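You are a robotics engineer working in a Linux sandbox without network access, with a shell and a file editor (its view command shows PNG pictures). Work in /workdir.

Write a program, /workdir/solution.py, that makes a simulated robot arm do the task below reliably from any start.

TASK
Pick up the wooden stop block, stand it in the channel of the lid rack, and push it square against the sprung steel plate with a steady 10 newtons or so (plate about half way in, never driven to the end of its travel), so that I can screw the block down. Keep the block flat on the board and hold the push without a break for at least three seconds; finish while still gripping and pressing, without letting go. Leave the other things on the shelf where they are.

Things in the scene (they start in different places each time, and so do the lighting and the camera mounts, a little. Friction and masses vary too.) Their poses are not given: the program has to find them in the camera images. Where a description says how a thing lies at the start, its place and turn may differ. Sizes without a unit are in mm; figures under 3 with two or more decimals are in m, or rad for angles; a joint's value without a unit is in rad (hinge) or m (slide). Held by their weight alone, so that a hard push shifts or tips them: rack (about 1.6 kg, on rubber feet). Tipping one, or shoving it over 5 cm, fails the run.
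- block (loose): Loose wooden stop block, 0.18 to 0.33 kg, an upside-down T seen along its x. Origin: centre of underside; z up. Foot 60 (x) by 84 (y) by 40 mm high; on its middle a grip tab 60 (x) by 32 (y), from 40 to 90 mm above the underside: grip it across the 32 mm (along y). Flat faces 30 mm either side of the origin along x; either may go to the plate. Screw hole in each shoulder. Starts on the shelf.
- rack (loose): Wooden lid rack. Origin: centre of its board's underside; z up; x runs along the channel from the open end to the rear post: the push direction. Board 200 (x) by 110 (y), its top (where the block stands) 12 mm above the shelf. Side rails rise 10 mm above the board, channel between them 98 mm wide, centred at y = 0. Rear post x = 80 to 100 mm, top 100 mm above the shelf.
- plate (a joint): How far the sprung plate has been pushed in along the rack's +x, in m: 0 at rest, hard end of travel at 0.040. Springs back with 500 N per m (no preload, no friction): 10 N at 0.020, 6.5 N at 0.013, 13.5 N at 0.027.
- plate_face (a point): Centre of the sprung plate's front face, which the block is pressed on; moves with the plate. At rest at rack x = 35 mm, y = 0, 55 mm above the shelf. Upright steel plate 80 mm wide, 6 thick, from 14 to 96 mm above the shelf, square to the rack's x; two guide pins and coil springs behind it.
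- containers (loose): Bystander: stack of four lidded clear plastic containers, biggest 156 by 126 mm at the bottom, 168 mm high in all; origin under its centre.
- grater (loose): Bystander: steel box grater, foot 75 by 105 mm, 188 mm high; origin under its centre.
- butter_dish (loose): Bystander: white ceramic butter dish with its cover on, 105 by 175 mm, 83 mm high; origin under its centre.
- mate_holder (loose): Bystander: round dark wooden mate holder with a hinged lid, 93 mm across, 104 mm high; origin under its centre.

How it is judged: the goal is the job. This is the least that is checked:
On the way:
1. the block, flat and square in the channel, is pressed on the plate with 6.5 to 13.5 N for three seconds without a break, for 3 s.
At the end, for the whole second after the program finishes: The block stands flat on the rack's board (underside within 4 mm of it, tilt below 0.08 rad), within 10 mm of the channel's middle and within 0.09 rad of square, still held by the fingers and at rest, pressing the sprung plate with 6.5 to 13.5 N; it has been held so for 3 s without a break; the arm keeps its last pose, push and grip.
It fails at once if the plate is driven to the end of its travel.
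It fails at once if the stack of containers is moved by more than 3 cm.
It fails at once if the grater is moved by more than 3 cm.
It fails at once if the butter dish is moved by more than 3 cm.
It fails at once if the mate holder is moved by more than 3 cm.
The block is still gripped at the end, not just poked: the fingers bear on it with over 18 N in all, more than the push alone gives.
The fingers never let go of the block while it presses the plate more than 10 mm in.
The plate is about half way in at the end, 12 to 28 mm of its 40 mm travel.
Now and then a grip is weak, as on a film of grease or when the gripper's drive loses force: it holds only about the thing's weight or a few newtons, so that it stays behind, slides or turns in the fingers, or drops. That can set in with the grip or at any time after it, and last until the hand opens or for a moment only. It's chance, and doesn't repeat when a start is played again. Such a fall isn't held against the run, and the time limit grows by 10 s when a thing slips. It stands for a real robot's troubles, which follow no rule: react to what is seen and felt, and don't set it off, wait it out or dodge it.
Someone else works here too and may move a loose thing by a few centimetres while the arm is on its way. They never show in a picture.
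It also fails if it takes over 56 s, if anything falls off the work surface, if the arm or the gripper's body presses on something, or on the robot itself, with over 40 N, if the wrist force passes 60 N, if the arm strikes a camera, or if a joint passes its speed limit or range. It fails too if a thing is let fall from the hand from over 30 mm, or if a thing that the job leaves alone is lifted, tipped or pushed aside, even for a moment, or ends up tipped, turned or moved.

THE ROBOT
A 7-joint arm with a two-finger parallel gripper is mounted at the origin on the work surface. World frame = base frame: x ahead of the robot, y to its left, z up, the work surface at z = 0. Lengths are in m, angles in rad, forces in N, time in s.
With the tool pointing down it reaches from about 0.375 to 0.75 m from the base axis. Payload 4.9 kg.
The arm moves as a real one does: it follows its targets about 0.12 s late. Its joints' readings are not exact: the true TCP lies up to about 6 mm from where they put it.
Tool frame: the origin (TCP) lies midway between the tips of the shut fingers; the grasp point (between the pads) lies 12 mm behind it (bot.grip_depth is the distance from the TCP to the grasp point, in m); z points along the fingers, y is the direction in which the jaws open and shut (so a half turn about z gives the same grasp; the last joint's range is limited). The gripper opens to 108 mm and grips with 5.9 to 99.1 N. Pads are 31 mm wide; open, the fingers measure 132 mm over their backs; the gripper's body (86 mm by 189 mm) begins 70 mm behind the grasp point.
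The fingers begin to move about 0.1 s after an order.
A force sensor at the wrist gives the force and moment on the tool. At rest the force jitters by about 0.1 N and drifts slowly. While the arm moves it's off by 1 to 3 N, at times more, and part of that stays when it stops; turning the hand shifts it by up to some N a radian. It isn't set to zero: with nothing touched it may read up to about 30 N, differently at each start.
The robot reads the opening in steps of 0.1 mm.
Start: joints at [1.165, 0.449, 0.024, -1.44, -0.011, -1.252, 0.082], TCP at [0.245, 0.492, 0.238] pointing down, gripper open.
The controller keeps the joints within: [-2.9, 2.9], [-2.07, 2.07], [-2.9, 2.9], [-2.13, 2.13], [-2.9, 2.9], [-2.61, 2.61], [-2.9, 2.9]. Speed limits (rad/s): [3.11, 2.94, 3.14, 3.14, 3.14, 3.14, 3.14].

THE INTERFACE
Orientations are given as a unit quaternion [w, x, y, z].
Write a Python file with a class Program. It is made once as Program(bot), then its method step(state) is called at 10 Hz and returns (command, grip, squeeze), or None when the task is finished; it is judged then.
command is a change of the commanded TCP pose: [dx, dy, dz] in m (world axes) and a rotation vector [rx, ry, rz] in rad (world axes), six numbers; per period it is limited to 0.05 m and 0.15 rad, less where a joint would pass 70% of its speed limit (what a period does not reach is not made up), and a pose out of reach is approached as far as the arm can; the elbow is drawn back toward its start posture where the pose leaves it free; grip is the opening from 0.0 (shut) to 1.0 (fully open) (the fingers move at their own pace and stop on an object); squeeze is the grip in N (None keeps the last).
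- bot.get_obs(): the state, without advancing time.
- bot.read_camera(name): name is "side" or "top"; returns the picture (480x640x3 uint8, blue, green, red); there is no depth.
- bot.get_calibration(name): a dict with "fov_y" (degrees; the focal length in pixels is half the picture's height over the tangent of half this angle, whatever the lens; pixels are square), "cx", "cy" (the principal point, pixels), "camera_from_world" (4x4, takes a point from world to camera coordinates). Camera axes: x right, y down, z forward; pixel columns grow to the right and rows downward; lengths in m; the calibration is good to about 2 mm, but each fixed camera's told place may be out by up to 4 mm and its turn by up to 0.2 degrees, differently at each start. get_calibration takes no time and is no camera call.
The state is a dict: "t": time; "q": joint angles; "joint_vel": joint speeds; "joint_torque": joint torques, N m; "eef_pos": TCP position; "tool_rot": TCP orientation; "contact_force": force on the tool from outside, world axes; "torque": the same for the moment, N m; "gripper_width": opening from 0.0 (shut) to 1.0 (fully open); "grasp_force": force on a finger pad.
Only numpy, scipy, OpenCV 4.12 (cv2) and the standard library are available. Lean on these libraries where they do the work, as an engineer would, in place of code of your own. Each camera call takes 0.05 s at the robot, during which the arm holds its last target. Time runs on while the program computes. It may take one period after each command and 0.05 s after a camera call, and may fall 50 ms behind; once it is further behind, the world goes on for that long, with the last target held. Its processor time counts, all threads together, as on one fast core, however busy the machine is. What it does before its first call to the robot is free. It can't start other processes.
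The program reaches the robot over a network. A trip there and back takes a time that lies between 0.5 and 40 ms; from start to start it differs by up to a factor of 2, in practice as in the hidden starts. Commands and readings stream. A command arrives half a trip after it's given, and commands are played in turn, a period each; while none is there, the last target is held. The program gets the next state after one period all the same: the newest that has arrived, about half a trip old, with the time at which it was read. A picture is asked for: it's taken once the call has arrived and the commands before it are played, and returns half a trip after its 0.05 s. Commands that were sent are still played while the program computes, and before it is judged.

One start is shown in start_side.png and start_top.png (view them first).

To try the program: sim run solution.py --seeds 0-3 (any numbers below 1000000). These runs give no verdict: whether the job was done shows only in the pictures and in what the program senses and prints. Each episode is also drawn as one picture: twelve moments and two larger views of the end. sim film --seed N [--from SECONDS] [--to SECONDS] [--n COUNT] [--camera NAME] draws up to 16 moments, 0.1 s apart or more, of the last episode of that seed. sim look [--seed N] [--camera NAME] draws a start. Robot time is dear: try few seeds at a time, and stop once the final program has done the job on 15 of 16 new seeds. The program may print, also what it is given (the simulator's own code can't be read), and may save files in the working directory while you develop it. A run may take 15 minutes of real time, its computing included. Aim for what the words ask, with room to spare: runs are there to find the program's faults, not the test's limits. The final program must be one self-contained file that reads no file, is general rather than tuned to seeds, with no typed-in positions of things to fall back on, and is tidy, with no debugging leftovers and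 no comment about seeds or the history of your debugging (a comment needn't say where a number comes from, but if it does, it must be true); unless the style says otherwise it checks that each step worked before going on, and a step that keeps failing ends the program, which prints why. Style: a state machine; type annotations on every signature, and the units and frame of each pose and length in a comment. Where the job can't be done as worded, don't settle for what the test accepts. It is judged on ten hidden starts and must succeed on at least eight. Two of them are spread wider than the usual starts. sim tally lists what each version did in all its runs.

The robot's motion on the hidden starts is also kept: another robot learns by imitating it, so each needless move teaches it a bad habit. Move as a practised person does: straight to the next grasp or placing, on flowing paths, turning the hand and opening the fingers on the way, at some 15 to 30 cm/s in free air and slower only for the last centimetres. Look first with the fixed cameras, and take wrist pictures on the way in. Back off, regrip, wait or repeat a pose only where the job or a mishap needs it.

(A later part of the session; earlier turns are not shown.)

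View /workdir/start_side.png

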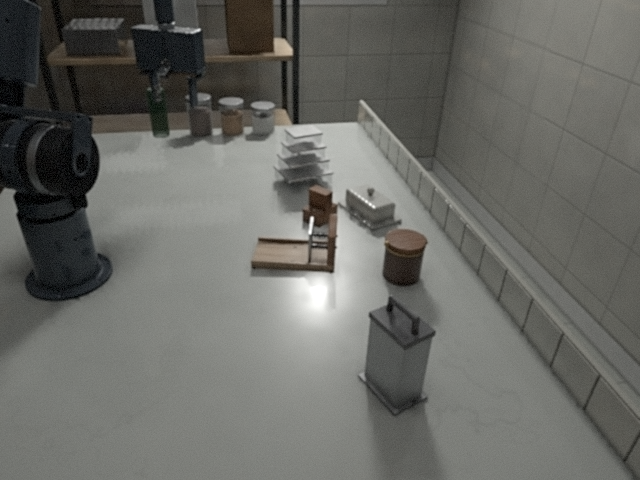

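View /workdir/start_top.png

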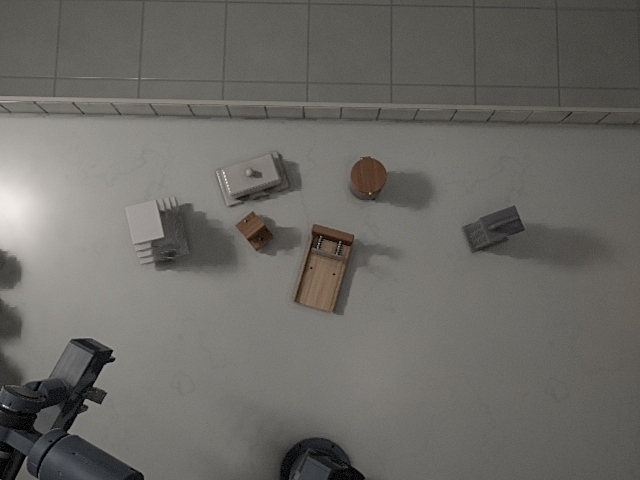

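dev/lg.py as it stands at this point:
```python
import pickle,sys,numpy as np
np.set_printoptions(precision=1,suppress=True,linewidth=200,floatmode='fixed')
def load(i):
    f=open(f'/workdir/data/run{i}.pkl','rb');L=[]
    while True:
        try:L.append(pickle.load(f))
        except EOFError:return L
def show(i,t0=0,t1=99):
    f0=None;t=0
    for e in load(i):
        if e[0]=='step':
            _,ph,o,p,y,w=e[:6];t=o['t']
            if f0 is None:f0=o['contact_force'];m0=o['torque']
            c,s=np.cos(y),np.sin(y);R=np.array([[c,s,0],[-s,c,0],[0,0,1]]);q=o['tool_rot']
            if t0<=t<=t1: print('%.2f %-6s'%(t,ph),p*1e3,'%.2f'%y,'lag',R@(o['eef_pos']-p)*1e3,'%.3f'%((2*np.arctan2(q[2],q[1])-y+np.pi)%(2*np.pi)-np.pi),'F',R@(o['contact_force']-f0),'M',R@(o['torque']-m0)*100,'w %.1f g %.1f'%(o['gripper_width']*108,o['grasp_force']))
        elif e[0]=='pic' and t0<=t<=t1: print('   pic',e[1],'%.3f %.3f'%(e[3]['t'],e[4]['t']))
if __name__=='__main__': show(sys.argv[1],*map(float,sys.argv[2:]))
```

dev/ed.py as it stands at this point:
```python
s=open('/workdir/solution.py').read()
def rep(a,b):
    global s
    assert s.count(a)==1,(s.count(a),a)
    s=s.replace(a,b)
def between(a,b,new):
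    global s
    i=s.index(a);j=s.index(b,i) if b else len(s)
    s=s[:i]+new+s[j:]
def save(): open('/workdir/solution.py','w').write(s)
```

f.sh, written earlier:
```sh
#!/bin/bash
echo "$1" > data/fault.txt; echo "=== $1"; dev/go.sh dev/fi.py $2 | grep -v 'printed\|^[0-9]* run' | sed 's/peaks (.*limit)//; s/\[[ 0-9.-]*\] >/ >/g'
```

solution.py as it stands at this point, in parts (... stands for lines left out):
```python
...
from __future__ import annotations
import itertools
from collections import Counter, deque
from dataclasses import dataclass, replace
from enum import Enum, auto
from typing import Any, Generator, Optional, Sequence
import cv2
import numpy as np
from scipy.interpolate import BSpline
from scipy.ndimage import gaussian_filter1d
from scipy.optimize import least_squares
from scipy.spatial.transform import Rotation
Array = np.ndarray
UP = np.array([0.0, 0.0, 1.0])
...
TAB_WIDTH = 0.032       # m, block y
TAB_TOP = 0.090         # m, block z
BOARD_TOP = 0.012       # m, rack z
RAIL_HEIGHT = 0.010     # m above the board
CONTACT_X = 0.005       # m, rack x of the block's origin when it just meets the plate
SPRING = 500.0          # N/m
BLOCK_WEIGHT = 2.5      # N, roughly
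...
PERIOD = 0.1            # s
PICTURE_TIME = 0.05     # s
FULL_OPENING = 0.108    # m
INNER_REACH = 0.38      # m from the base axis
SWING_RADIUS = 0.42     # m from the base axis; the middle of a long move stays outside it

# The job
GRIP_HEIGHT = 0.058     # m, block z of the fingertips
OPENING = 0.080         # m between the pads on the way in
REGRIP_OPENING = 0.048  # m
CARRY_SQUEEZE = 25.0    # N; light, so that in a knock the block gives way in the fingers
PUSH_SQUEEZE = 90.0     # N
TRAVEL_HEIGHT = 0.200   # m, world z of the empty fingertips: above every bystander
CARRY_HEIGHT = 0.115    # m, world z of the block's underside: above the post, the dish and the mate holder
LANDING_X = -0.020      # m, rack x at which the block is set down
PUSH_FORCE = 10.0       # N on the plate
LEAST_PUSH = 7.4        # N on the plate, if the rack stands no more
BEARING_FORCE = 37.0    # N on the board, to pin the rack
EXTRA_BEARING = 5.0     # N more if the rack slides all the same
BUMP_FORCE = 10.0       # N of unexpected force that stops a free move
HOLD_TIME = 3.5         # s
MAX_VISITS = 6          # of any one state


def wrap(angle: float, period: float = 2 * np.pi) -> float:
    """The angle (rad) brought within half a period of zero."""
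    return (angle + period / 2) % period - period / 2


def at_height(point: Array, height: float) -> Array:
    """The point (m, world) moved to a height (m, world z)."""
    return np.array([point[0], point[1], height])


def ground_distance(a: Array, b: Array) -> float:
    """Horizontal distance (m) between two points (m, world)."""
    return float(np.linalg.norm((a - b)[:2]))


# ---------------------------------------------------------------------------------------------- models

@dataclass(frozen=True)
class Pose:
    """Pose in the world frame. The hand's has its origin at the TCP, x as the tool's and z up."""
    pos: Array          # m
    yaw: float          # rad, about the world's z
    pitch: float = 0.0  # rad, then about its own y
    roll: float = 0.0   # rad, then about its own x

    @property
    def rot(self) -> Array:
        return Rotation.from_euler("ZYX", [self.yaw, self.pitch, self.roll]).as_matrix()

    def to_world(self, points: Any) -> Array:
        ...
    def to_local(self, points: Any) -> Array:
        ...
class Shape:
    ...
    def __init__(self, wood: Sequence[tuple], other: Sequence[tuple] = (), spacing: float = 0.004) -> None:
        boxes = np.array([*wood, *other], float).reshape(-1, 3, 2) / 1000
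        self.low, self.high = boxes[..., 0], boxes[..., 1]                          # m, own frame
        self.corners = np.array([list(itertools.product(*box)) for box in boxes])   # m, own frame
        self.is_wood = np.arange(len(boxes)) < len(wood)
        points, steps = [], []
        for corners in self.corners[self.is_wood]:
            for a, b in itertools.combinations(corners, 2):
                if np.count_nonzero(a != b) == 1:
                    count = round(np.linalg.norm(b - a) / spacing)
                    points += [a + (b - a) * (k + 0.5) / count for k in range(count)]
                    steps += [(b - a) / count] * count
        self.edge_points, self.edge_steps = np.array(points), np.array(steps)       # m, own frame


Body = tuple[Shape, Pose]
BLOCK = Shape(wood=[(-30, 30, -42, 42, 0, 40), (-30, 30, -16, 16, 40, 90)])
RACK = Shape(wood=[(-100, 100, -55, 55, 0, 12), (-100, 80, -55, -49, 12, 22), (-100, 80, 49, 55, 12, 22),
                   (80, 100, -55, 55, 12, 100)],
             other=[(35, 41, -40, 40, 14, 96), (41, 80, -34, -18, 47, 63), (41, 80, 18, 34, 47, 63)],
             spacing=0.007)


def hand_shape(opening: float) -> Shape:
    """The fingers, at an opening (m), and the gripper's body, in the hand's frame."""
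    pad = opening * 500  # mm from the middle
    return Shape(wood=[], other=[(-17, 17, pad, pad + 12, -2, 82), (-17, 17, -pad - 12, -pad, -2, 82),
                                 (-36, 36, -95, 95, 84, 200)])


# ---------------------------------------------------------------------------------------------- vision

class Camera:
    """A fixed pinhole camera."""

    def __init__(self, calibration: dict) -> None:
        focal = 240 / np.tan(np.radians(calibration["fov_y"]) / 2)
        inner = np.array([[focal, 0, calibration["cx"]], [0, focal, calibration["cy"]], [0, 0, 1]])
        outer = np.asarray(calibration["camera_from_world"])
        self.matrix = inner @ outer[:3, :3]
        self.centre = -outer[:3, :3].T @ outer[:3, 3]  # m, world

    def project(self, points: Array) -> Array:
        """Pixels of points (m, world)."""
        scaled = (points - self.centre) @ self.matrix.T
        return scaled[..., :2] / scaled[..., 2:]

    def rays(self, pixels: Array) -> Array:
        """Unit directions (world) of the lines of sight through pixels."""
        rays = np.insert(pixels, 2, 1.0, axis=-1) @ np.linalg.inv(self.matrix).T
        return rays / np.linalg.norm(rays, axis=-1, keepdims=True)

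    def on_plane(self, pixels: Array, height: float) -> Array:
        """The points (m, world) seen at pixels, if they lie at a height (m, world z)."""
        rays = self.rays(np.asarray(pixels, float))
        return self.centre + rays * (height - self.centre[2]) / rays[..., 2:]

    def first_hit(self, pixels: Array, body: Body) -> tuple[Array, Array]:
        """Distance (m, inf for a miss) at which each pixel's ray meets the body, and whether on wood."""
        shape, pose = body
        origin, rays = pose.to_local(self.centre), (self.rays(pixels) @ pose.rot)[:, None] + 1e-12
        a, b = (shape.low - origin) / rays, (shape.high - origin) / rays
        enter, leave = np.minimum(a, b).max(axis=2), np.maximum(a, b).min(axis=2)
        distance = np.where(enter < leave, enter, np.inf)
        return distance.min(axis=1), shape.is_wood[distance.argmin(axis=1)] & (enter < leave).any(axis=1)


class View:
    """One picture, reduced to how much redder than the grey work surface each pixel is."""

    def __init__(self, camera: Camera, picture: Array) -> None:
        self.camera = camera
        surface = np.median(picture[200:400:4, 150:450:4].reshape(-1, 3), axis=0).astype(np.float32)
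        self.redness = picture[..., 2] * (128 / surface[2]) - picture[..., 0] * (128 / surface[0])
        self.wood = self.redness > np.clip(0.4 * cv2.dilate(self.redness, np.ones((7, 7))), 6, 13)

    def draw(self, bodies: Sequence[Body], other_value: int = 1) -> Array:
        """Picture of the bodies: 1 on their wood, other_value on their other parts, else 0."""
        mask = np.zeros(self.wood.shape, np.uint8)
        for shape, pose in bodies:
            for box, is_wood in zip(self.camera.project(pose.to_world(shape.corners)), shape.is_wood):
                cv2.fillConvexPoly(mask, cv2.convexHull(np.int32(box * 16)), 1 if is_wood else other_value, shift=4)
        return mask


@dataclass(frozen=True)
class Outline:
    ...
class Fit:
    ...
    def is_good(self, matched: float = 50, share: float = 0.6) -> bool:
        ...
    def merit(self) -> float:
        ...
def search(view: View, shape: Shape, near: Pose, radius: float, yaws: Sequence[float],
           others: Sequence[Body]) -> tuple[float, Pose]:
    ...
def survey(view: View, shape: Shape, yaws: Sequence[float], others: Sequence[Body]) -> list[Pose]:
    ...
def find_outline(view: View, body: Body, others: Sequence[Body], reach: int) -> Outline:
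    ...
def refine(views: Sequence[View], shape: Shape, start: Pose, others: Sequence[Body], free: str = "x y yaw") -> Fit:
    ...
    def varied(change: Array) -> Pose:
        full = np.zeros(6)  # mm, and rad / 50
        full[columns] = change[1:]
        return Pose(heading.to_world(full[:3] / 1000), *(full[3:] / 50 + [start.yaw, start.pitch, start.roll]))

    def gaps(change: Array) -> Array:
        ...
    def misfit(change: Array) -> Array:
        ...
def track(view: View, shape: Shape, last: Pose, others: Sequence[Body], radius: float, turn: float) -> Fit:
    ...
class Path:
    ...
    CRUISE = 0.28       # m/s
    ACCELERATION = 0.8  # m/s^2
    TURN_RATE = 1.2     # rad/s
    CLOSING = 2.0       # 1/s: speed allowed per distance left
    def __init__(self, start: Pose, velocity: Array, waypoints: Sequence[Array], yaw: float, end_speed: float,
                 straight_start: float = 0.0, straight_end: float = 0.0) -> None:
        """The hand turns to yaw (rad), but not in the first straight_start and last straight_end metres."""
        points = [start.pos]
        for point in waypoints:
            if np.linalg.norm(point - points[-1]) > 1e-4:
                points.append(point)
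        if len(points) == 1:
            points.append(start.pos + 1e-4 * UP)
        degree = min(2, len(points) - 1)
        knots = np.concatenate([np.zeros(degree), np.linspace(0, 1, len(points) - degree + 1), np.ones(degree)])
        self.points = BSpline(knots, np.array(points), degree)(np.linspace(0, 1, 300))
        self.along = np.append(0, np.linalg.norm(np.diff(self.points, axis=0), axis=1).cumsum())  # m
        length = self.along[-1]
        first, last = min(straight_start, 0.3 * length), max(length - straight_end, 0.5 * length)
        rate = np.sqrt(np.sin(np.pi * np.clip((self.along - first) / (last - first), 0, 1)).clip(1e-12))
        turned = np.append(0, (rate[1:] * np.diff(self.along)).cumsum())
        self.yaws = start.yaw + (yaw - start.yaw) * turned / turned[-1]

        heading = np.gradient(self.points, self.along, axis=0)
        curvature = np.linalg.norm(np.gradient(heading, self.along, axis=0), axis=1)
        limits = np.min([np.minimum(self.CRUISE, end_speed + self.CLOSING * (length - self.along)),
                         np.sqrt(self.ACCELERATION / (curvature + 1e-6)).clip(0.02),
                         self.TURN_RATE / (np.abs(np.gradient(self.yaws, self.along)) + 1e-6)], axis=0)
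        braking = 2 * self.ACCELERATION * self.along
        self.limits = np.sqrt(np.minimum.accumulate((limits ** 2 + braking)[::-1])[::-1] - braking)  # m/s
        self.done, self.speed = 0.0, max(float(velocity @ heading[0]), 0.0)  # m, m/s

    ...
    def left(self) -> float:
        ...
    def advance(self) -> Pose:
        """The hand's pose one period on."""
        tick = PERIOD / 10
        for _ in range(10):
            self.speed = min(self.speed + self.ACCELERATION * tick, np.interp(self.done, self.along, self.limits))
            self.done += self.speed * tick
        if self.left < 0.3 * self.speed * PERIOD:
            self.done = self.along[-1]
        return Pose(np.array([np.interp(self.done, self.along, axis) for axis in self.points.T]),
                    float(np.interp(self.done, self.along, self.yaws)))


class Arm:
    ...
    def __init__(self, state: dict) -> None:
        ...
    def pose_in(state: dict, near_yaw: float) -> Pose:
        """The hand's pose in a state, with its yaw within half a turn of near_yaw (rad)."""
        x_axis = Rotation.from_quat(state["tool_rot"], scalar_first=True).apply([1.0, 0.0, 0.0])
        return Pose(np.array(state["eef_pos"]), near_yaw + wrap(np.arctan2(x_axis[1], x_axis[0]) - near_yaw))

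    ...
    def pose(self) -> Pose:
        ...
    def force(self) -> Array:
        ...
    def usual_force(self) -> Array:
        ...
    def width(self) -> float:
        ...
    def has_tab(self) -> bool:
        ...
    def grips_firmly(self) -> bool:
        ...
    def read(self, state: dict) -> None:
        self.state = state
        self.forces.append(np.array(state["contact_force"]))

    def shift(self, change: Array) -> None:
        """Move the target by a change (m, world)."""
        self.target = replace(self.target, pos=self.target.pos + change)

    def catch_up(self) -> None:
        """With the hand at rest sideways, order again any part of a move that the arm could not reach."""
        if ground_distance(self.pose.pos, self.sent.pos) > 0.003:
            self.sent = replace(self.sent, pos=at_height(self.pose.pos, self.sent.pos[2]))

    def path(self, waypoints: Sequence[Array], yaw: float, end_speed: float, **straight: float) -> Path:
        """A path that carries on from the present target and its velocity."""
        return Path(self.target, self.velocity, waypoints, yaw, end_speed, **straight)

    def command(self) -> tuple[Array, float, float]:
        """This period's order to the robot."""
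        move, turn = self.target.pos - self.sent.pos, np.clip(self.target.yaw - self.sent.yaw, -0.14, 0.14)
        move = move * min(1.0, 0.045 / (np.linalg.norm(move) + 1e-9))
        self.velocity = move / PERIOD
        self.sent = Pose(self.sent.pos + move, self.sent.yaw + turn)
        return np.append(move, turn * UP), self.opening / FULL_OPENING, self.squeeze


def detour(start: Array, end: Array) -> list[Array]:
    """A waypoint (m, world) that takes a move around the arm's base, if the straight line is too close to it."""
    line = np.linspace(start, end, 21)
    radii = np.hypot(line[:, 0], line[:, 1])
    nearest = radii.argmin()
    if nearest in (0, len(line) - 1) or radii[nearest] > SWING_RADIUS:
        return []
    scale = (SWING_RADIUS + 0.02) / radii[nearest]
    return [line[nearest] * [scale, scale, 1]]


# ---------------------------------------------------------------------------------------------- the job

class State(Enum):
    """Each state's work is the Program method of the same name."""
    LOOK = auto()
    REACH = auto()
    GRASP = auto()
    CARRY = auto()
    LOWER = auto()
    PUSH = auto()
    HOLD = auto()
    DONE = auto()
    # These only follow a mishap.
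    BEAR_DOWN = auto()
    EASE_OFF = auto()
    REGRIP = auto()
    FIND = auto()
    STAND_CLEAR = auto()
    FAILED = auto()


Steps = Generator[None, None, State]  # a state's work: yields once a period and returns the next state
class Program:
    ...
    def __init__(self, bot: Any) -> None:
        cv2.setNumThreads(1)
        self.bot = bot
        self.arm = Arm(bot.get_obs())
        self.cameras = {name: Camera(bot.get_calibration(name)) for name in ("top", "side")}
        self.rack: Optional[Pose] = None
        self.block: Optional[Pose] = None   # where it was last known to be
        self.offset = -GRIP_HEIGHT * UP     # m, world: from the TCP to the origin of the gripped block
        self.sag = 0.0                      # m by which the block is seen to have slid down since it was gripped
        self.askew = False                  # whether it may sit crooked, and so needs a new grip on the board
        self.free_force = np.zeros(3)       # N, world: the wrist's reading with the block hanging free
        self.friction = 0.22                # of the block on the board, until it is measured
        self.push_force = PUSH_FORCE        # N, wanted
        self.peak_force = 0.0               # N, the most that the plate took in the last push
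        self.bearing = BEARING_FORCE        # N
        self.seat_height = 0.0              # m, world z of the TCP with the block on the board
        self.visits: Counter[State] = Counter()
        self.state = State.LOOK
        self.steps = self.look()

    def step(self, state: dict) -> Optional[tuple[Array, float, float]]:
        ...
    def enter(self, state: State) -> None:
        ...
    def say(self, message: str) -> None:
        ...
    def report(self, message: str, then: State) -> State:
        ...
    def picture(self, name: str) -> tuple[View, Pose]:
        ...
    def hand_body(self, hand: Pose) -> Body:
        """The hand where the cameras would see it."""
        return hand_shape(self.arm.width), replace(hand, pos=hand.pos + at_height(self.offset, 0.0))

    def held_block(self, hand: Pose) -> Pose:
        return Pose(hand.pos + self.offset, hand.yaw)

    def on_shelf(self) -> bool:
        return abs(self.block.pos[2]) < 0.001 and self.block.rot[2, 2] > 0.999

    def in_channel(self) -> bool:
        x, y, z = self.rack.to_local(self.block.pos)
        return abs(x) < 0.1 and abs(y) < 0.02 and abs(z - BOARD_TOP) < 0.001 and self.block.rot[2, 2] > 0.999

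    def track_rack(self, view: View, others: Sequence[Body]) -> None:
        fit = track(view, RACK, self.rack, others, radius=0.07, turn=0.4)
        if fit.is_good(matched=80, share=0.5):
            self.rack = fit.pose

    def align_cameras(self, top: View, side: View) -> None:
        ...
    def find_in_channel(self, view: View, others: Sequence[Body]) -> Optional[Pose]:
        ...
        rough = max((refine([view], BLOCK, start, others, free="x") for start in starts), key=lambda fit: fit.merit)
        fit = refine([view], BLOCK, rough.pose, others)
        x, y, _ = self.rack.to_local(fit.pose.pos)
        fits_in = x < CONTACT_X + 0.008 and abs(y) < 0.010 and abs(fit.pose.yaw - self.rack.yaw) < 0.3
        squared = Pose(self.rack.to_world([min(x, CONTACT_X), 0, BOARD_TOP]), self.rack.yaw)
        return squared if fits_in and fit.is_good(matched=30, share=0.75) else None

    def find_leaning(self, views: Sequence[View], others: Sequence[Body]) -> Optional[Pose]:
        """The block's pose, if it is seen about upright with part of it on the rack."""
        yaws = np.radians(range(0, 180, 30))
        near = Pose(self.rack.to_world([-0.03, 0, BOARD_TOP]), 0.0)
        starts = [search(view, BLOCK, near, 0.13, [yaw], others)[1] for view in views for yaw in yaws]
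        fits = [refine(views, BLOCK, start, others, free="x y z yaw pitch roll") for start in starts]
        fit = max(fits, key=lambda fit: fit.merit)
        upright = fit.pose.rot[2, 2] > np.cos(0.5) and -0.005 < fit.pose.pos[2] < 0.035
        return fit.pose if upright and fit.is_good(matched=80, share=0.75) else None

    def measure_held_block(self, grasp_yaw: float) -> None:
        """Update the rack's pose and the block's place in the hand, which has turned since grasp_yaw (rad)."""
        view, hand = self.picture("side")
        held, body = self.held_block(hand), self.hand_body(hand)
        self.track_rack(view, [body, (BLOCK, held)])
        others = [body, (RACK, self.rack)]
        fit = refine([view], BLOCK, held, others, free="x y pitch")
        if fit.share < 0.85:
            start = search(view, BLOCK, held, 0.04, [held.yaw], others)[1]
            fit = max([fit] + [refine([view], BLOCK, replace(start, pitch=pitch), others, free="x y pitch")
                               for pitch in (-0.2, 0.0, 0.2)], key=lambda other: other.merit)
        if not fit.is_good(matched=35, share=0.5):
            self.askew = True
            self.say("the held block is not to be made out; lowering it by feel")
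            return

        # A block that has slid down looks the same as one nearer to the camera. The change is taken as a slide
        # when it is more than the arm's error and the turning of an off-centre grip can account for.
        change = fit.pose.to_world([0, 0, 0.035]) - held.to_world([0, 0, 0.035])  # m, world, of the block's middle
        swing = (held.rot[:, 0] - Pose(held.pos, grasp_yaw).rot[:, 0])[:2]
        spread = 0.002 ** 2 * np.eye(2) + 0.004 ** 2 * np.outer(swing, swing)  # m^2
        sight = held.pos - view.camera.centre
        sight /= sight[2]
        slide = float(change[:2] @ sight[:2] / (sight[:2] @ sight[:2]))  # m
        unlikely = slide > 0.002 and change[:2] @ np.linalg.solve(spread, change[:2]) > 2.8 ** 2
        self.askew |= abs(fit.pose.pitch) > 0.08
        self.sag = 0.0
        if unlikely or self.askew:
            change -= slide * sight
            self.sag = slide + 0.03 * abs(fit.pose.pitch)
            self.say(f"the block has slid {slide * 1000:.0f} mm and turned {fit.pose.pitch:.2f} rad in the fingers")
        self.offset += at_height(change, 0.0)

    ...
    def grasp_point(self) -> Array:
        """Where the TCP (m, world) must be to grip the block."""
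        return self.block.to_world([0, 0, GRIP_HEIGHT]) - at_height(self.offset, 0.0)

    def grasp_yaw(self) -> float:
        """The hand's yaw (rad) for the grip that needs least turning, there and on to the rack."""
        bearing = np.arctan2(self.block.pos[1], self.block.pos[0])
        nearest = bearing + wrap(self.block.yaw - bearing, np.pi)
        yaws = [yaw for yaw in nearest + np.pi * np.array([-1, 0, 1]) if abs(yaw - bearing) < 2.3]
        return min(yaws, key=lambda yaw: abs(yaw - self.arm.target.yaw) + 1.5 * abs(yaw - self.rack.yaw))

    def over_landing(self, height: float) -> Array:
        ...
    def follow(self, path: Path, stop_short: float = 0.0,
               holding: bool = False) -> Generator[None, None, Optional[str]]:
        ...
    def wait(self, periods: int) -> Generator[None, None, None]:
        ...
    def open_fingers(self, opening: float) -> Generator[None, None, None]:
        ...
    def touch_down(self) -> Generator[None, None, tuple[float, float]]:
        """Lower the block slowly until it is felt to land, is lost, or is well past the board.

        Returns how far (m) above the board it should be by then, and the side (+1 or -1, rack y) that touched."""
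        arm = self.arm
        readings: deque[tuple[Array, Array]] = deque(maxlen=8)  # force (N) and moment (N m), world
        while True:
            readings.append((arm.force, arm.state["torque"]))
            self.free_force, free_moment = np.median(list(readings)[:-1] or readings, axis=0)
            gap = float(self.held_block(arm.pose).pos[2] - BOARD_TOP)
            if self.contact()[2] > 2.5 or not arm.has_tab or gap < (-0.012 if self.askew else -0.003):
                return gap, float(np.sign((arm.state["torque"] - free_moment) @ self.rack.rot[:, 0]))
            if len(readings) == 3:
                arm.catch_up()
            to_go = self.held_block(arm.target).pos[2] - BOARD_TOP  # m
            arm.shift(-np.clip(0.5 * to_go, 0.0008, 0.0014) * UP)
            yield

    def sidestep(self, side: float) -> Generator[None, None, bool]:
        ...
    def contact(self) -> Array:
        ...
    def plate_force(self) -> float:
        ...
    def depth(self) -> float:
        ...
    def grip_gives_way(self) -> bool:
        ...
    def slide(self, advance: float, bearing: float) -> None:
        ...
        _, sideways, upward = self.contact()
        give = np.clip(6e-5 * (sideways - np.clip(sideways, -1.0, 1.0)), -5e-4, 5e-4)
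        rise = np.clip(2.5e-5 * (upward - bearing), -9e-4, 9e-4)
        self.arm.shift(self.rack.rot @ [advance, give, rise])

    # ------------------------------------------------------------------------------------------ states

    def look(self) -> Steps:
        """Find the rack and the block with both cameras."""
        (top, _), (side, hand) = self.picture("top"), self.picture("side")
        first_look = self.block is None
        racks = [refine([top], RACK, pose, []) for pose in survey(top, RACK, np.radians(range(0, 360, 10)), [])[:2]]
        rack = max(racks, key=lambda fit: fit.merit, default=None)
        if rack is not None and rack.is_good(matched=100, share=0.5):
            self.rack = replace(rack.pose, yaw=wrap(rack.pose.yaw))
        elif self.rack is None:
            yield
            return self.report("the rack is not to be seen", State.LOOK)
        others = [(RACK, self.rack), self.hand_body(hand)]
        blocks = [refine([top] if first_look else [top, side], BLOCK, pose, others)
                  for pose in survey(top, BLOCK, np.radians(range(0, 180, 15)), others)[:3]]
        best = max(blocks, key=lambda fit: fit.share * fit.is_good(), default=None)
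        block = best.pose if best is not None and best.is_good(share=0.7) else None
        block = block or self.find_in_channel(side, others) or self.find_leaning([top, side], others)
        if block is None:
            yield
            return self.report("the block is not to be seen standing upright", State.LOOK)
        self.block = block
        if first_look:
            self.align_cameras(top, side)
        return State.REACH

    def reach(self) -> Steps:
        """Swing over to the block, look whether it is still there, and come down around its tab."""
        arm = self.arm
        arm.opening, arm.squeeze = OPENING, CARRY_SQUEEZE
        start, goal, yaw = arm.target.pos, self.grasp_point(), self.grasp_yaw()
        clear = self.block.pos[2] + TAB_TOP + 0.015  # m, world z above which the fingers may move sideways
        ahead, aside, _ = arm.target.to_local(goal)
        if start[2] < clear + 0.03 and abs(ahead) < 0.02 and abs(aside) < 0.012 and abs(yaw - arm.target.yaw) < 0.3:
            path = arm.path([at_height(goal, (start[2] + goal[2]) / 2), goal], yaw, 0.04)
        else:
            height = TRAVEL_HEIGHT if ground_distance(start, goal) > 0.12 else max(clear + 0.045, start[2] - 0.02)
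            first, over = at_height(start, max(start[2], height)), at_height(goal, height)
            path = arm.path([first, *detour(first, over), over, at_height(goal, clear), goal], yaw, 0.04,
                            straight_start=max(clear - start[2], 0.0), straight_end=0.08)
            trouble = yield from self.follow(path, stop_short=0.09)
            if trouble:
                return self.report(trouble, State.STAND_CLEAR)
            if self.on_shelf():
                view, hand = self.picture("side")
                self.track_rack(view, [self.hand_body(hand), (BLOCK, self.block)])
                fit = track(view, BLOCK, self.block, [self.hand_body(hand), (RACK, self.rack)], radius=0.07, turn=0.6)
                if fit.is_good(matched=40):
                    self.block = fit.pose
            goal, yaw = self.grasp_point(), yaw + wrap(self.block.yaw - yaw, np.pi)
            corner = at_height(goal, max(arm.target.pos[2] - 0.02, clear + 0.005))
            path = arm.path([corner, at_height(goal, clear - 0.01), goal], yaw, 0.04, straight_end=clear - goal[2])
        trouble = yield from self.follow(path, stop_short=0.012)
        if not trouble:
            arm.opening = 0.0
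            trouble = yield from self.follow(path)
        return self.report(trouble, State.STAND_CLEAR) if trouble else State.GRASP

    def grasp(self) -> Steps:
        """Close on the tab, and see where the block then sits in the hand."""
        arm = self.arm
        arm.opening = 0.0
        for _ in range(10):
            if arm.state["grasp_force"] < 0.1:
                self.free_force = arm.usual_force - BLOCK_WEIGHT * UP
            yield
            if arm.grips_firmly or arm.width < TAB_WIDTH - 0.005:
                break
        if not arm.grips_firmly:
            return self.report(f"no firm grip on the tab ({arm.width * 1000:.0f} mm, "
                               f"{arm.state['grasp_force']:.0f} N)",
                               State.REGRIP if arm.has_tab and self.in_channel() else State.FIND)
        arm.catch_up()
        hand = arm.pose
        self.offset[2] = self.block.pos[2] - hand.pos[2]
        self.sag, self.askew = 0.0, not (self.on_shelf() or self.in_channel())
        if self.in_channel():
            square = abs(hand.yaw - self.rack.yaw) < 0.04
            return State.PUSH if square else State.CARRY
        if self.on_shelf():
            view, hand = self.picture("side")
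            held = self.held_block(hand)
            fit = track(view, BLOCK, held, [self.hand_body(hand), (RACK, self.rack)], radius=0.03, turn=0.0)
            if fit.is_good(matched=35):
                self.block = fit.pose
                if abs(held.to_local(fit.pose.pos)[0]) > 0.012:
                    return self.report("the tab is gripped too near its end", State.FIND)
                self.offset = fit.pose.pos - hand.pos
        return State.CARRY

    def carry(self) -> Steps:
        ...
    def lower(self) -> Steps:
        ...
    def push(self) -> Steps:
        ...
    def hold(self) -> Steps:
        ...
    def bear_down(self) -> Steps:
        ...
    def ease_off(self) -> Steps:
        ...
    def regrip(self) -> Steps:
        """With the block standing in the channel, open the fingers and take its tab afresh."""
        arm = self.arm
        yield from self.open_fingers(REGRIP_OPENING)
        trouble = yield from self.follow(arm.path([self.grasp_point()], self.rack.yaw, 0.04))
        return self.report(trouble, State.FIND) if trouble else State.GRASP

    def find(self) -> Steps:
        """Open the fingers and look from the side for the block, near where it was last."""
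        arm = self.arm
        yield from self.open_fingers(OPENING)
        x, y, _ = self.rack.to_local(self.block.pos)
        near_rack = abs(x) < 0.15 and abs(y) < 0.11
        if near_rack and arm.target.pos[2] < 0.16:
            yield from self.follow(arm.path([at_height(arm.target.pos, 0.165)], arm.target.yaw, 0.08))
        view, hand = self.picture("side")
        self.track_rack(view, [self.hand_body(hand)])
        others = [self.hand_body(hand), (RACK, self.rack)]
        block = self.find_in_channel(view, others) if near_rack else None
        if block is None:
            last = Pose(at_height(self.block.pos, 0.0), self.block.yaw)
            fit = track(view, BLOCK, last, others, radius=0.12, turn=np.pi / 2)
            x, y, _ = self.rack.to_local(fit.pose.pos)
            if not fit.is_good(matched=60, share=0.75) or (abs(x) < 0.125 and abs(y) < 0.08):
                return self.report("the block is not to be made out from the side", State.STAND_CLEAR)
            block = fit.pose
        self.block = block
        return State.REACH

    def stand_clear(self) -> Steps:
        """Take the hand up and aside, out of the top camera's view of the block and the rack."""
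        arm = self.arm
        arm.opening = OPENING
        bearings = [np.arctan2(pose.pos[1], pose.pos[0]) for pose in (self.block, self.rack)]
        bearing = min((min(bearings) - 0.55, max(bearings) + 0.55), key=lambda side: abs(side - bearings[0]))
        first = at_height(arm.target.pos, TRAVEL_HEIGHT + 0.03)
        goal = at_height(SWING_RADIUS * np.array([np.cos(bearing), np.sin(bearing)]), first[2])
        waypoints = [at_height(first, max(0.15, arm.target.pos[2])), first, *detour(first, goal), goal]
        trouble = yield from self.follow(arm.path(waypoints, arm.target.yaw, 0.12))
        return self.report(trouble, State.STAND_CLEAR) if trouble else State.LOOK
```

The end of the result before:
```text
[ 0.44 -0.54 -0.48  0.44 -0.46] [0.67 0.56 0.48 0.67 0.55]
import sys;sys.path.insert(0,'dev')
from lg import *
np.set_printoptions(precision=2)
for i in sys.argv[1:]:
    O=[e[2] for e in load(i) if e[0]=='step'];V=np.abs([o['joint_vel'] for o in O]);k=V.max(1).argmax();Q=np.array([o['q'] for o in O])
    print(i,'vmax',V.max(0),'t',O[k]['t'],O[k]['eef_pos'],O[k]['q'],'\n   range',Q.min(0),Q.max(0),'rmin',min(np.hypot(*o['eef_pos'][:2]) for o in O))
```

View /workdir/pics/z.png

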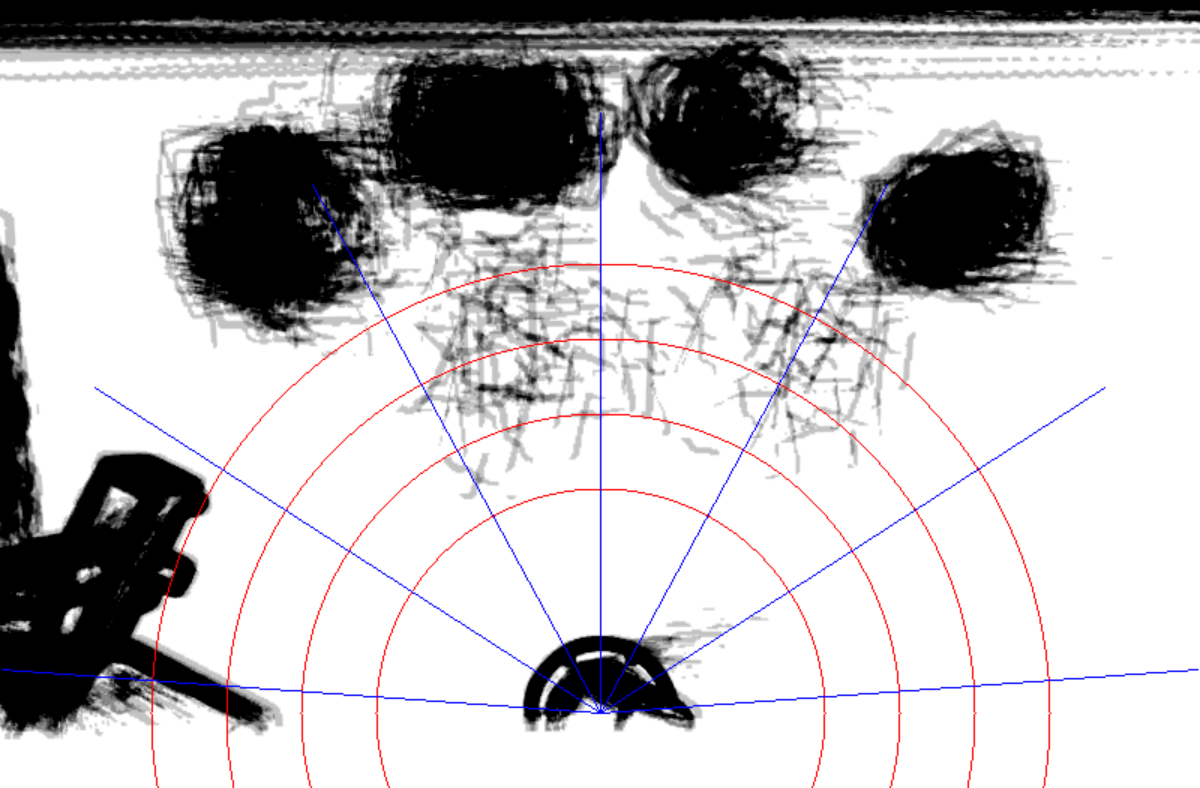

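```bash
cd /workdir && cat > dev/hue.py <<'EOF'
import sys,cv2,numpy as np;sys.path.insert(0,'/workdir/dev');sys.path.insert(0,'/workdir')
from lg import load
import solution as S
rows=[]
for i in sys.argv[1:]:
    L=load(i);cal=[e for e in L if e[0]=='cal'][0][1];row=[]
    for c in('top','side'):
        e=[e for e in L if e[0]=='pic' and e[1]==c][-1];cam=S.Camera(cal[c]);st=e[6]
        pic=e[2];sf=np.median(pic[200:400:4,150:450:4].reshape(-1,3),axis=0);n=pic*(128/sf)
        B,G,R=[cv2.GaussianBlur(n[...,k],(0,0),0.7) for k in range(3)]
        for f in((R-G)-0.45*(R-B),):
            p=cam.project(st['rack'][0]+[0,-0.05,0]).astype(int)
            im=np.uint8(np.clip(128+f*14,0,255))[p[1]-80:p[1]+80,p[0]-110:p[0]+110]
            row.append(cv2.resize(im,None,fx=2.5,fy=2.5,interpolation=cv2.INTER_CUBIC))
    rows.append(np.hstack(row))
cv2.imwrite('/workdir/pics/z.png',np.vstack(rows))
EOF
python3 dev/hue.py 31 32 33
```

View /workdir/pics/z.png

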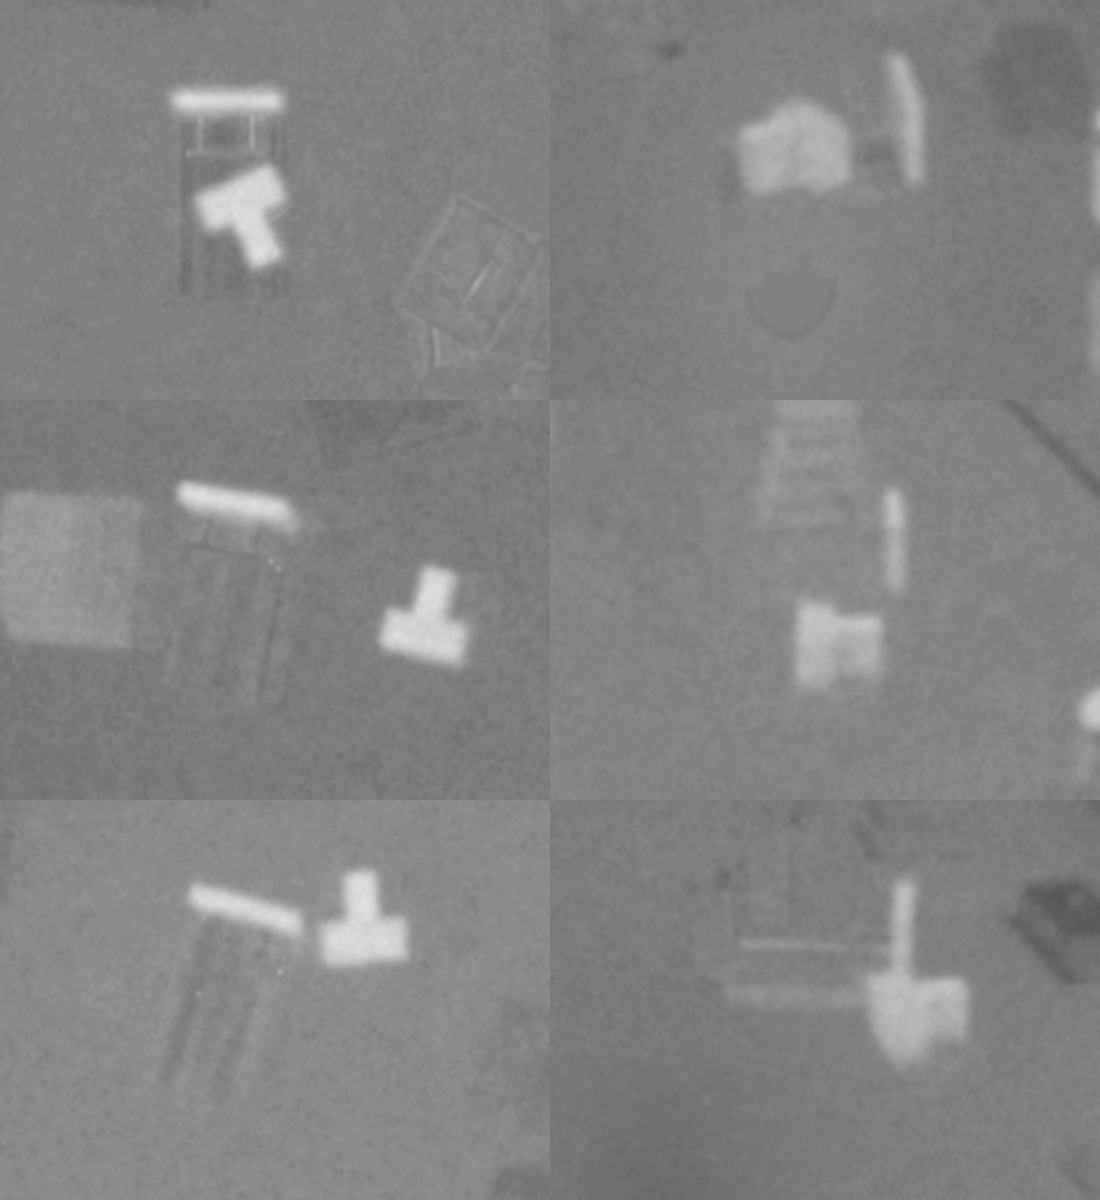

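```bash
cd /workdir && cat > /tmp/e.py <<'EOF'
import sys;sys.path.insert(0,'/workdir/dev')
from ed import *
rep("REGRIP_OPENING = 0.048  # m\n","NARROW_OPENING = 0.056  # m, where there may be little room\n")
rep("self.open_fingers(REGRIP_OPENING)","self.open_fingers(NARROW_OPENING)")
rep('''MAX_VISITS = 6          # of any one state
''','''MAX_VISITS = 6          # of any one state

# A block that has fallen on one of its flat faces
LYING_GRIP = np.array([0.025, 0.0, 0.032])  # m, frame of LYING_BLOCK: the fingertips
TIP_ANGLE = 1.13        # rad by which the hand turns it up; from there it settles on its underside
TIP_HEIGHT = 0.077      # m from its lowest edge up to the fingertips, at that angle
TIP_RADIUS = 0.48       # m from the base axis at which this is done
''')
between("RACK = Shape(","def hand_shape",'''LYING_BLOCK = Shape(wood=[(-45, -5, -42, 42, 0, 60), (-5, 45, -16, 16, 0, 60)])  # on a flat face, tab toward +x
BOARD_AND_RAILS = [(-100, 100, -55, 55, 0, 12), (-100, 80, -55, -49, 12, 22), (-100, 80, 49, 55, 12, 22)]
PLATE_AND_SPRINGS = [(35, 41, -40, 40, 14, 96), (41, 80, -34, -18, 47, 63), (41, 80, 18, 34, 47, 63)]
POST = Shape(wood=[(80, 100, -55, 55, 12, 100)])
RACK = Shape(wood=[*BOARD_AND_RAILS, *POST.boxes], other=PLATE_AND_SPRINGS, spacing=0.007)
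RACK_IN_DARK_WOOD = Shape(wood=POST.boxes, other=BOARD_AND_RAILS + PLATE_AND_SPRINGS)


''')
rep('''        boxes = np.array([*wood, *other], float).reshape(-1, 3, 2) / 1000
''','''        self.boxes = [*wood, *other]
        boxes = np.array(self.boxes, float).reshape(-1, 3, 2) / 1000
''')
between('''    """One picture, reduced to''',"    def draw(",'''    """One picture, reduced to how much redder than the grey work surface each pixel is."""

    def __init__(self, camera: Camera, picture: Array, dark_wood_only: bool = False) -> None:
        """With dark_wood_only, the block and the post show but the rack's yellower board and rails do not."""
        self.camera, self.picture = camera, picture
        surface = np.median(picture[200:400:4, 150:450:4].reshape(-1, 3), axis=0)
        weights = (2.25, -5.0, 2.75) if dark_wood_only else (-1.0, 0.0, 1.0)  # of blue, green and red
        self.redness = picture @ np.float32(128 / surface * weights)
        if dark_wood_only:
            self.redness = cv2.GaussianBlur(self.redness, (0, 0), 0.7)
        self.wood = self.redness > np.clip(0.4 * cv2.dilate(self.redness, np.ones((7, 7))), 6, 13)

''')
# path with pitch
rep('''                 straight_start: float = 0.0, straight_end: float = 0.0) -> None:
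        """The hand turns to yaw (rad), but not in the first straight_start and last straight_end metres."""''',
'''                 pitch: float = 0.0, straight_start: float = 0.0, straight_end: float = 0.0) -> None:
        """The hand turns to yaw and pitch (rad), but not in the first straight_start and last straight_end metres."""''')
rep('''        self.yaws = start.yaw + (yaw - start.yaw) * turned / turned[-1]
''','''        turn = np.array([yaw - start.yaw, pitch - start.pitch])  # rad
        self.angles = [start.yaw, start.pitch] + np.outer(turned / turned[-1], turn)  # rad
''')
rep("self.TURN_RATE / (np.abs(np.gradient(self.yaws, self.along)) + 1e-6)]","self.TURN_RATE * turned[-1] / (np.linalg.norm(turn) * rate + 1e-9)]")
rep("                    float(np.interp(self.done, self.along, self.yaws)))","                    *(float(np.interp(self.done, self.along, angle)) for angle in self.angles.T))")
rep('''        x_axis = Rotation.from_quat(state["tool_rot"], scalar_first=True).apply([1.0, 0.0, 0.0])
        return Pose(np.array(state["eef_pos"]), near_yaw + wrap(np.arctan2(x_axis[1], x_axis[0]) - near_yaw))
''','''        hand = Rotation.from_quat(state["tool_rot"], scalar_first=True) * Rotation.from_rotvec([np.pi, 0, 0])
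        yaw, pitch, roll = hand.as_euler("ZYX")
        return Pose(np.array(state["eef_pos"]), near_yaw + wrap(yaw - near_yaw), pitch, roll)
''')
between("    def catch_up(","def detour(",'''    def catch_up(self) -> None:
        """With the hand at rest but for its height, order again any part of a move that the arm did not reach."""
        pose = self.pose
        if ground_distance(pose.pos, self.sent.pos) > 0.003 or np.abs(pose.angles - self.sent.angles).max() > 0.015:
            self.sent = replace(pose, pos=at_height(pose.pos, self.sent.pos[2]))

    def path(self, waypoints: Sequence[Array], yaw: float, end_speed: float, **turning: float) -> Path:
        """A path that carries on from the present target and its velocity."""
        return Path(self.target, self.velocity, waypoints, yaw, end_speed, **turning)

    def command(self) -> tuple[Array, float, float]:
        """This period's order to the robot."""
        move, turn = self.target.pos - self.sent.pos, self.target.angles - self.sent.angles
        move = move * min(1.0, 0.045 / (np.linalg.norm(move) + 1e-9))
        turn = turn * min(1.0, 0.14 / (np.linalg.norm(turn) + 1e-9))
        before, self.sent = self.sent, Pose(self.sent.pos + move, *(self.sent.angles + turn))
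        self.velocity = move / PERIOD
        rotation = Rotation.from_matrix(self.sent.rot @ before.rot.T).as_rotvec()
        return np.append(move, rotation), self.opening / FULL_OPENING, self.squeeze


''')
rep('''    @property
    def rot(self) -> Array:
        return Rotation.from_euler("ZYX", [self.yaw, self.pitch, self.roll]).as_matrix()
''','''    @property
    def angles(self) -> Array:
        return np.array([self.yaw, self.pitch, self.roll])

    @property
    def rot(self) -> Array:
        return Rotation.from_euler("ZYX", self.angles).as_matrix()

    @property
    def bearing(self) -> float:
        """Direction (rad, about the world's z) in which it lies from the arm's base."""
        return float(np.arctan2(self.pos[1], self.pos[0]))
''')
rep("*(full[3:] / 50 + [start.yaw, start.pitch, start.roll]))","*(full[3:] / 50 + start.angles))")
rep("        bearing = np.arctan2(self.block.pos[1], self.block.pos[0])\n","        bearing = self.block.bearing\n")
rep("    STAND_CLEAR = auto()\n","    STAND_CLEAR = auto()\n    FIND_FALLEN = auto()\n    STAND_UP = auto()\n")
rep('''        self.offset = -GRIP_HEIGHT''','''        self.lying = False                  # whether that is a pose of LYING_BLOCK
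        self.offset = -GRIP_HEIGHT''')
between("    def on_shelf(","    def track_rack(",'''    def stands_at(self, height: float) -> bool:
        """Whether the block stands flat on its underside at a height (m, world z)."""
        return not self.lying and abs(self.block.pos[2] - height) < 0.001 and self.block.rot[2, 2] > 0.999

    def on_shelf(self) -> bool:
        return self.stands_at(0.0)

    def in_channel(self) -> bool:
        x, y, _ = self.rack.to_local(self.block.pos)
        return abs(x) < 0.1 and abs(y) < 0.02 and self.stands_at(BOARD_TOP)

''')
between("    def find_leaning(","    def measure_held_block(",'''    def fit_fallen(self, views: Sequence[View], hand: Body) -> Optional[Body]:
        """The block's shape and pose, if it is seen about upright or on a flat face, on the shelf or the rack."""
        views = [View(view.camera, view.picture, dark_wood_only=True) for view in views]
        others = [(RACK_IN_DARK_WOOD, self.rack), hand]
        fits = [(shape, refine(views, shape, replace(start, pos=start.pos + height * UP), others,
                               free="x y z yaw pitch roll"))
                for shape, degrees in ((BLOCK, 180), (LYING_BLOCK, 360))
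                for start in survey(views[0], shape, np.radians(range(0, degrees, 15)), [(POST, self.rack), hand])[:2]
                for height in (0.0, BOARD_TOP + RAIL_HEIGHT / 2)]
        shape, fit = max(fits, key=lambda pair: pair[1].merit, default=(None, None))
        if fit is None or not fit.is_good(matched=100, share=0.65) or fit.pose.rot[2, 2] < np.cos(0.6):
            return None
        flat = refine(views, shape, Pose(at_height(fit.pose.pos, 0.0), fit.pose.yaw), others)
        return shape, flat.pose if flat.merit > 0.85 * fit.merit else fit.pose

''')
rep('''        return self.block.to_world([0, 0, GRIP_HEIGHT]) - at_height(self.offset, 0.0)''',
'''        return self.block.to_world(LYING_GRIP if self.lying else GRIP_HEIGHT * UP) - at_height(self.offset, 0.0)''')
between("    def look(","    def reach(",'''    def look(self) -> Steps:
        """Find the rack and the block from above, and check them from the side."""
        (top, _), (side, hand) = self.picture("top"), self.picture("side")
        racks = [refine([top], RACK, pose, []) for pose in survey(top, RACK, np.radians(range(0, 360, 10)), [])[:2]]
        rack = max(racks, key=lambda fit: fit.merit, default=None)
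        if rack is None or not rack.is_good(matched=100, share=0.5):
            yield
            return self.report("the rack is not to be seen", State.LOOK)
        self.rack = replace(rack.pose, yaw=wrap(rack.pose.yaw))
        others = [(RACK, self.rack), self.hand_body(hand)]
        blocks = [refine([top], BLOCK, pose, others)
                  for pose in survey(top, BLOCK, np.radians(range(0, 180, 15)), others)[:3]]
        block = max(blocks, key=lambda fit: fit.share * fit.is_good(), default=None)
        if block is None or not block.is_good(share=0.7):
            return self.report("the block is not to be seen standing on the shelf", State.FIND_FALLEN)
        self.block = block.pose
        self.align_cameras(top, side)
        return State.REACH

''')
rep("        arm.opening, arm.squeeze = OPENING, CARRY_SQUEEZE\n","        arm.opening, arm.squeeze = NARROW_OPENING if self.lying else OPENING, CARRY_SQUEEZE\n")
rep('''        arm.catch_up()
        hand = arm.pose
''','''        arm.catch_up()
        if self.lying:
            return State.STAND_UP
        hand = arm.pose
''')
rep('''        self.block = block
        return State.REACH

    def stand_clear''','''        self.block, self.lying = block, False
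        return State.REACH

    def stand_clear''')
rep('''        bearings = [np.arctan2(pose.pos[1], pose.pos[0]) for pose in (self.block, self.rack)]
''','''        bearings = [self.block.bearing, self.rack.bearing]
''')
rep('''        return self.report(trouble, State.STAND_CLEAR) if trouble else State.LOOK
''','''        return self.report(trouble, State.STAND_CLEAR) if trouble else State.FIND_FALLEN

    def find_fallen(self) -> Steps:
        """Look with both cameras for the block, wherever and however it has landed."""
        (top, _), (side, hand) = self.picture("top"), self.picture("side")
        self.track_rack(top, [self.hand_body(hand)])
        found = self.fit_fallen([top, side], self.hand_body(hand))
        if found is None:
            yield
            return self.report("the block is not to be seen in a pose in which it can be gripped", State.FIND_FALLEN)
        shape, self.block = found
        self.lying = shape is LYING_BLOCK
        self.offset = -GRIP_HEIGHT * UP
        return State.REACH

    def stand_up(self) -> Steps:
        """Take a lying block to a place beside the rack and tip it onto its underside, the wrist leaning away."""
        arm = self.arm
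        arm.squeeze = PUSH_SQUEEZE
        side = -np.copysign(1.0, self.rack.bearing)
        bearing = self.rack.bearing + side * 0.5
        place = TIP_RADIUS * np.array([np.cos(bearing), np.sin(bearing), 0.0])
        flip = 0.0 if np.cos(arm.target.yaw - self.block.yaw) > 0 else np.pi  # rad from the hand's x to the tab
        yaw, pitch = bearing + wrap(flip - side * 1.3), -TIP_ANGLE * np.cos(flip)
        first, over = (at_height(point, CARRY_HEIGHT + 0.045) for point in (arm.target.pos, place))
        trouble = yield from self.follow(arm.path([first, *detour(first, over), over], yaw, 0.08, straight_start=0.07),
                                         holding=True)
        if not trouble:
            low = at_height(place, TIP_HEIGHT + 0.012)
            trouble = yield from self.follow(arm.path([low], yaw, 0.02, pitch=pitch), holding=True)
        self.block = Pose(at_height(arm.target.pos, 0.0), arm.target.yaw + flip)
        if trouble:
            return self.report(trouble, State.STAND_UP if arm.has_tab else State.STAND_CLEAR)
        yield from self.wait(2)
        while arm.force[2] - arm.usual_force[2] < 2.5 and arm.target.pos[2] > TIP_HEIGHT - 0.012:
            arm.shift(-0.0014 * UP)
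            yield
        yield from self.open_fingers(NARROW_OPENING)
        self.block, self.lying = replace(self.block, pos=self.block.to_world([-0.03, 0, 0])), False
        trouble = yield from self.follow(arm.path([at_height(self.block.pos, 0.13)], yaw, 0.04))
        yield from self.wait(3)
        arm.catch_up()
        return self.report(trouble, State.STAND_CLEAR) if trouble else State.FIND
''')
save()
EOF
python3 /tmp/e.py && cat > dev/off.py <<'EOF'
import sys,time,pickle,numpy as np;sys.path.insert(0,'/workdir/dev');sys.path.insert(0,'/workdir')
from lg import load
import solution as S
np.set_printoptions(precision=3,floatmode='fixed')
class B:
    def __init__(s,cal,pics,o): s.cal,s.pics,s.o=cal,pics,o
    def get_obs(s): return s.o
    def get_calibration(s,n): return s.cal[n]
    def read_camera(s,n): return s.pics[n]
if __name__=='__main__':
  for i in sys.argv[1:]:
    L=load(i);cal=[e for e in L if e[0]=='cal'][0][1]
    k=[j for j,e in enumerate(L) if e[0]=='pic' and e[1]=='top'][-1];t,sd=L[k],L[k+1]
    P=S.Program(B(cal,dict(top=t[2],side=sd[2]),sd[4]));P.rack=S.Pose(*t[6]['rack'])
    P.cameras['top'].centre=t[6]['centre'];P.cameras['side'].centre=sd[6]['centre']
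    r=S.refine
    def rr(*a,**k):
        f=r(*a,**k);print('    ',a[1] is S.LYING_BLOCK,f.pose.pos,f.pose.angles,'%.0f %.2f'%(f.matched,f.share));return f
    S.refine=rr;t0=time.time()
    try: next(P.find_fallen())
    except StopIteration as e: print(i,e.value,P.lying,P.block,time.time()-t0)
    S.refine=r
EOF
python3 dev/off.py 25 31 32 33
```

```text
     False [ 0.557 -0.332  0.000] [-0.125  0.000  0.000] 246 0.97
     False [ 0.753 -0.125  0.014] [0.010 0.058 0.135] 96 0.35
     False [ 0.754 -0.126  0.018] [-0.086  0.029  0.075] 87 0.31
     False [ 0.449  0.083 -0.002] [ 0.340 -0.071 -0.079] 111 0.44
     False [0.449 0.085 0.001] [ 0.342 -0.052 -0.001] 128 0.47
     True [0.462 0.088 0.000] [ 0.337 -0.002 -0.014] 269 0.97
     True [0.462 0.088 0.000] [ 0.337 -0.002 -0.014] 269 0.97
     True [ 0.750 -0.138  0.008] [ 3.318 -0.030  0.128] 72 0.24
     True [ 0.750 -0.134  0.008] [3.326 0.002 0.064] 69 0.23
     True [0.462 0.088 0.000] [0.338 0.000 0.000] 270 0.96
25 State.REACH True Pose(pos=array([0.462, 0.088, 0.000]), yaw=np.float64(0.33752788744258233), pitch=np.float64(0.0), roll=np.float64(0.0)) 0.3688321113586426
     False [0.499 0.016 0.000] [-0.040  0.000  0.000] 348 0.74
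     False [0.499 0.016 0.000] [-0.040  0.000  0.000] 348 0.74
     False [0.714 0.455 0.006] [ 1.861 -0.043 -0.095] 70 0.29
     False [0.737 0.418 0.017] [ 1.800  0.284 -0.194] 2 0.01
     False [ 0.805 -0.120  0.010] [-0.037 -0.107 -0.062] 102 0.34
     False [ 0.805 -0.117  0.009] [-0.060 -0.095  0.023] 80 0.28
     True [ 0.472 -0.005  0.017] [3.503 0.007 0.004] 238 0.82
     True [ 0.472 -0.005  0.017] [3.503 0.006 0.004] 241 0.83
     True [ 0.787 -0.112  0.010] [ 2.522 -0.237  0.160] 78 0.26
     True [ 0.783 -0.110  0.013] [ 2.499 -0.375  0.229] 104 0.31
     True [ 0.473 -0.005  0.000] [3.530 0.000 0.000] 166 0.64
31 State.REACH True Pose(pos=array([ 0.472, -0.005,  0.017]), yaw=np.float64(3.502789937362241), pitch=np.float64(0.006187464129218786), roll=np.float64(0.0042183184686620185)) 0.4187588691711426
     False [0.602 0.299 0.000] [-0.169  0.000  0.000] 205 0.81
     False [0.602 0.299 0.000] [-0.169  0.000  0.000] 205 0.81
     False [ 0.790 -0.207  0.017] [-0.081  0.047  0.001] 95 0.32
     False [ 0.795 -0.208  0.015] [-0.040  0.010 -0.005] 87 0.30
     False [0.574 0.092 0.003] [ 2.904  0.004 -0.058] 136 0.49
     False [0.572 0.092 0.019] [ 2.920 -0.014 -0.064] 118 0.36
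     True [0.585 0.088 0.000] [ 6.051 -0.003 -0.001] 296 0.96
     True [0.585 0.088 0.000] [ 6.051 -0.003 -0.001] 296 0.96
     True [ 0.774 -0.215  0.012] [ 4.900 -0.091 -0.472] 73 0.24
     True [ 0.781 -0.210  0.015] [ 4.776 -0.039 -0.317] 77 0.25
     True [0.585 0.088 0.000] [6.051 0.000 0.000] 295 0.96
32 State.REACH True Pose(pos=array([0.585, 0.088, 0.000]), yaw=np.float64(6.051084053236116), pitch=np.float64(0.0), roll=np.float64(0.0)) 0.35194873809814453
     False [0.483 0.164 0.000] [-0.247  0.000  0.000] 242 0.96
     False [ 0.799 -0.095  0.008] [ 0.035 -0.104  0.032] 79 0.30
     False [ 0.797 -0.094  0.009] [ 0.003 -0.073 -0.031] 91 0.31
     False [0.553 0.027 0.006] [ 0.118 -0.090  0.161] 98 0.40
     False [0.553 0.028 0.006] [ 0.112 -0.080  0.215] 184 0.58
     True [ 0.780 -0.097 -0.015] [ 4.786  0.083 -0.121] 91 0.31
     True [ 0.776 -0.097  0.007] [ 4.842  0.064 -0.174] 87 0.30
     True [0.569 0.023 0.000] [ 0.103  0.005 -0.064] 253 0.94
     True [0.569 0.023 0.000] [ 0.103  0.005 -0.063] 254 0.94
     True [0.569 0.025 0.000] [0.101 0.000 0.000] 250 0.91
33 State.REACH True Pose(pos=array([0.569, 0.025, 0.000]), yaw=np.float64(0.10124087613957058), pitch=np.float64(0.0), roll=np.float64(0.0)) 0.30629920959472656
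```

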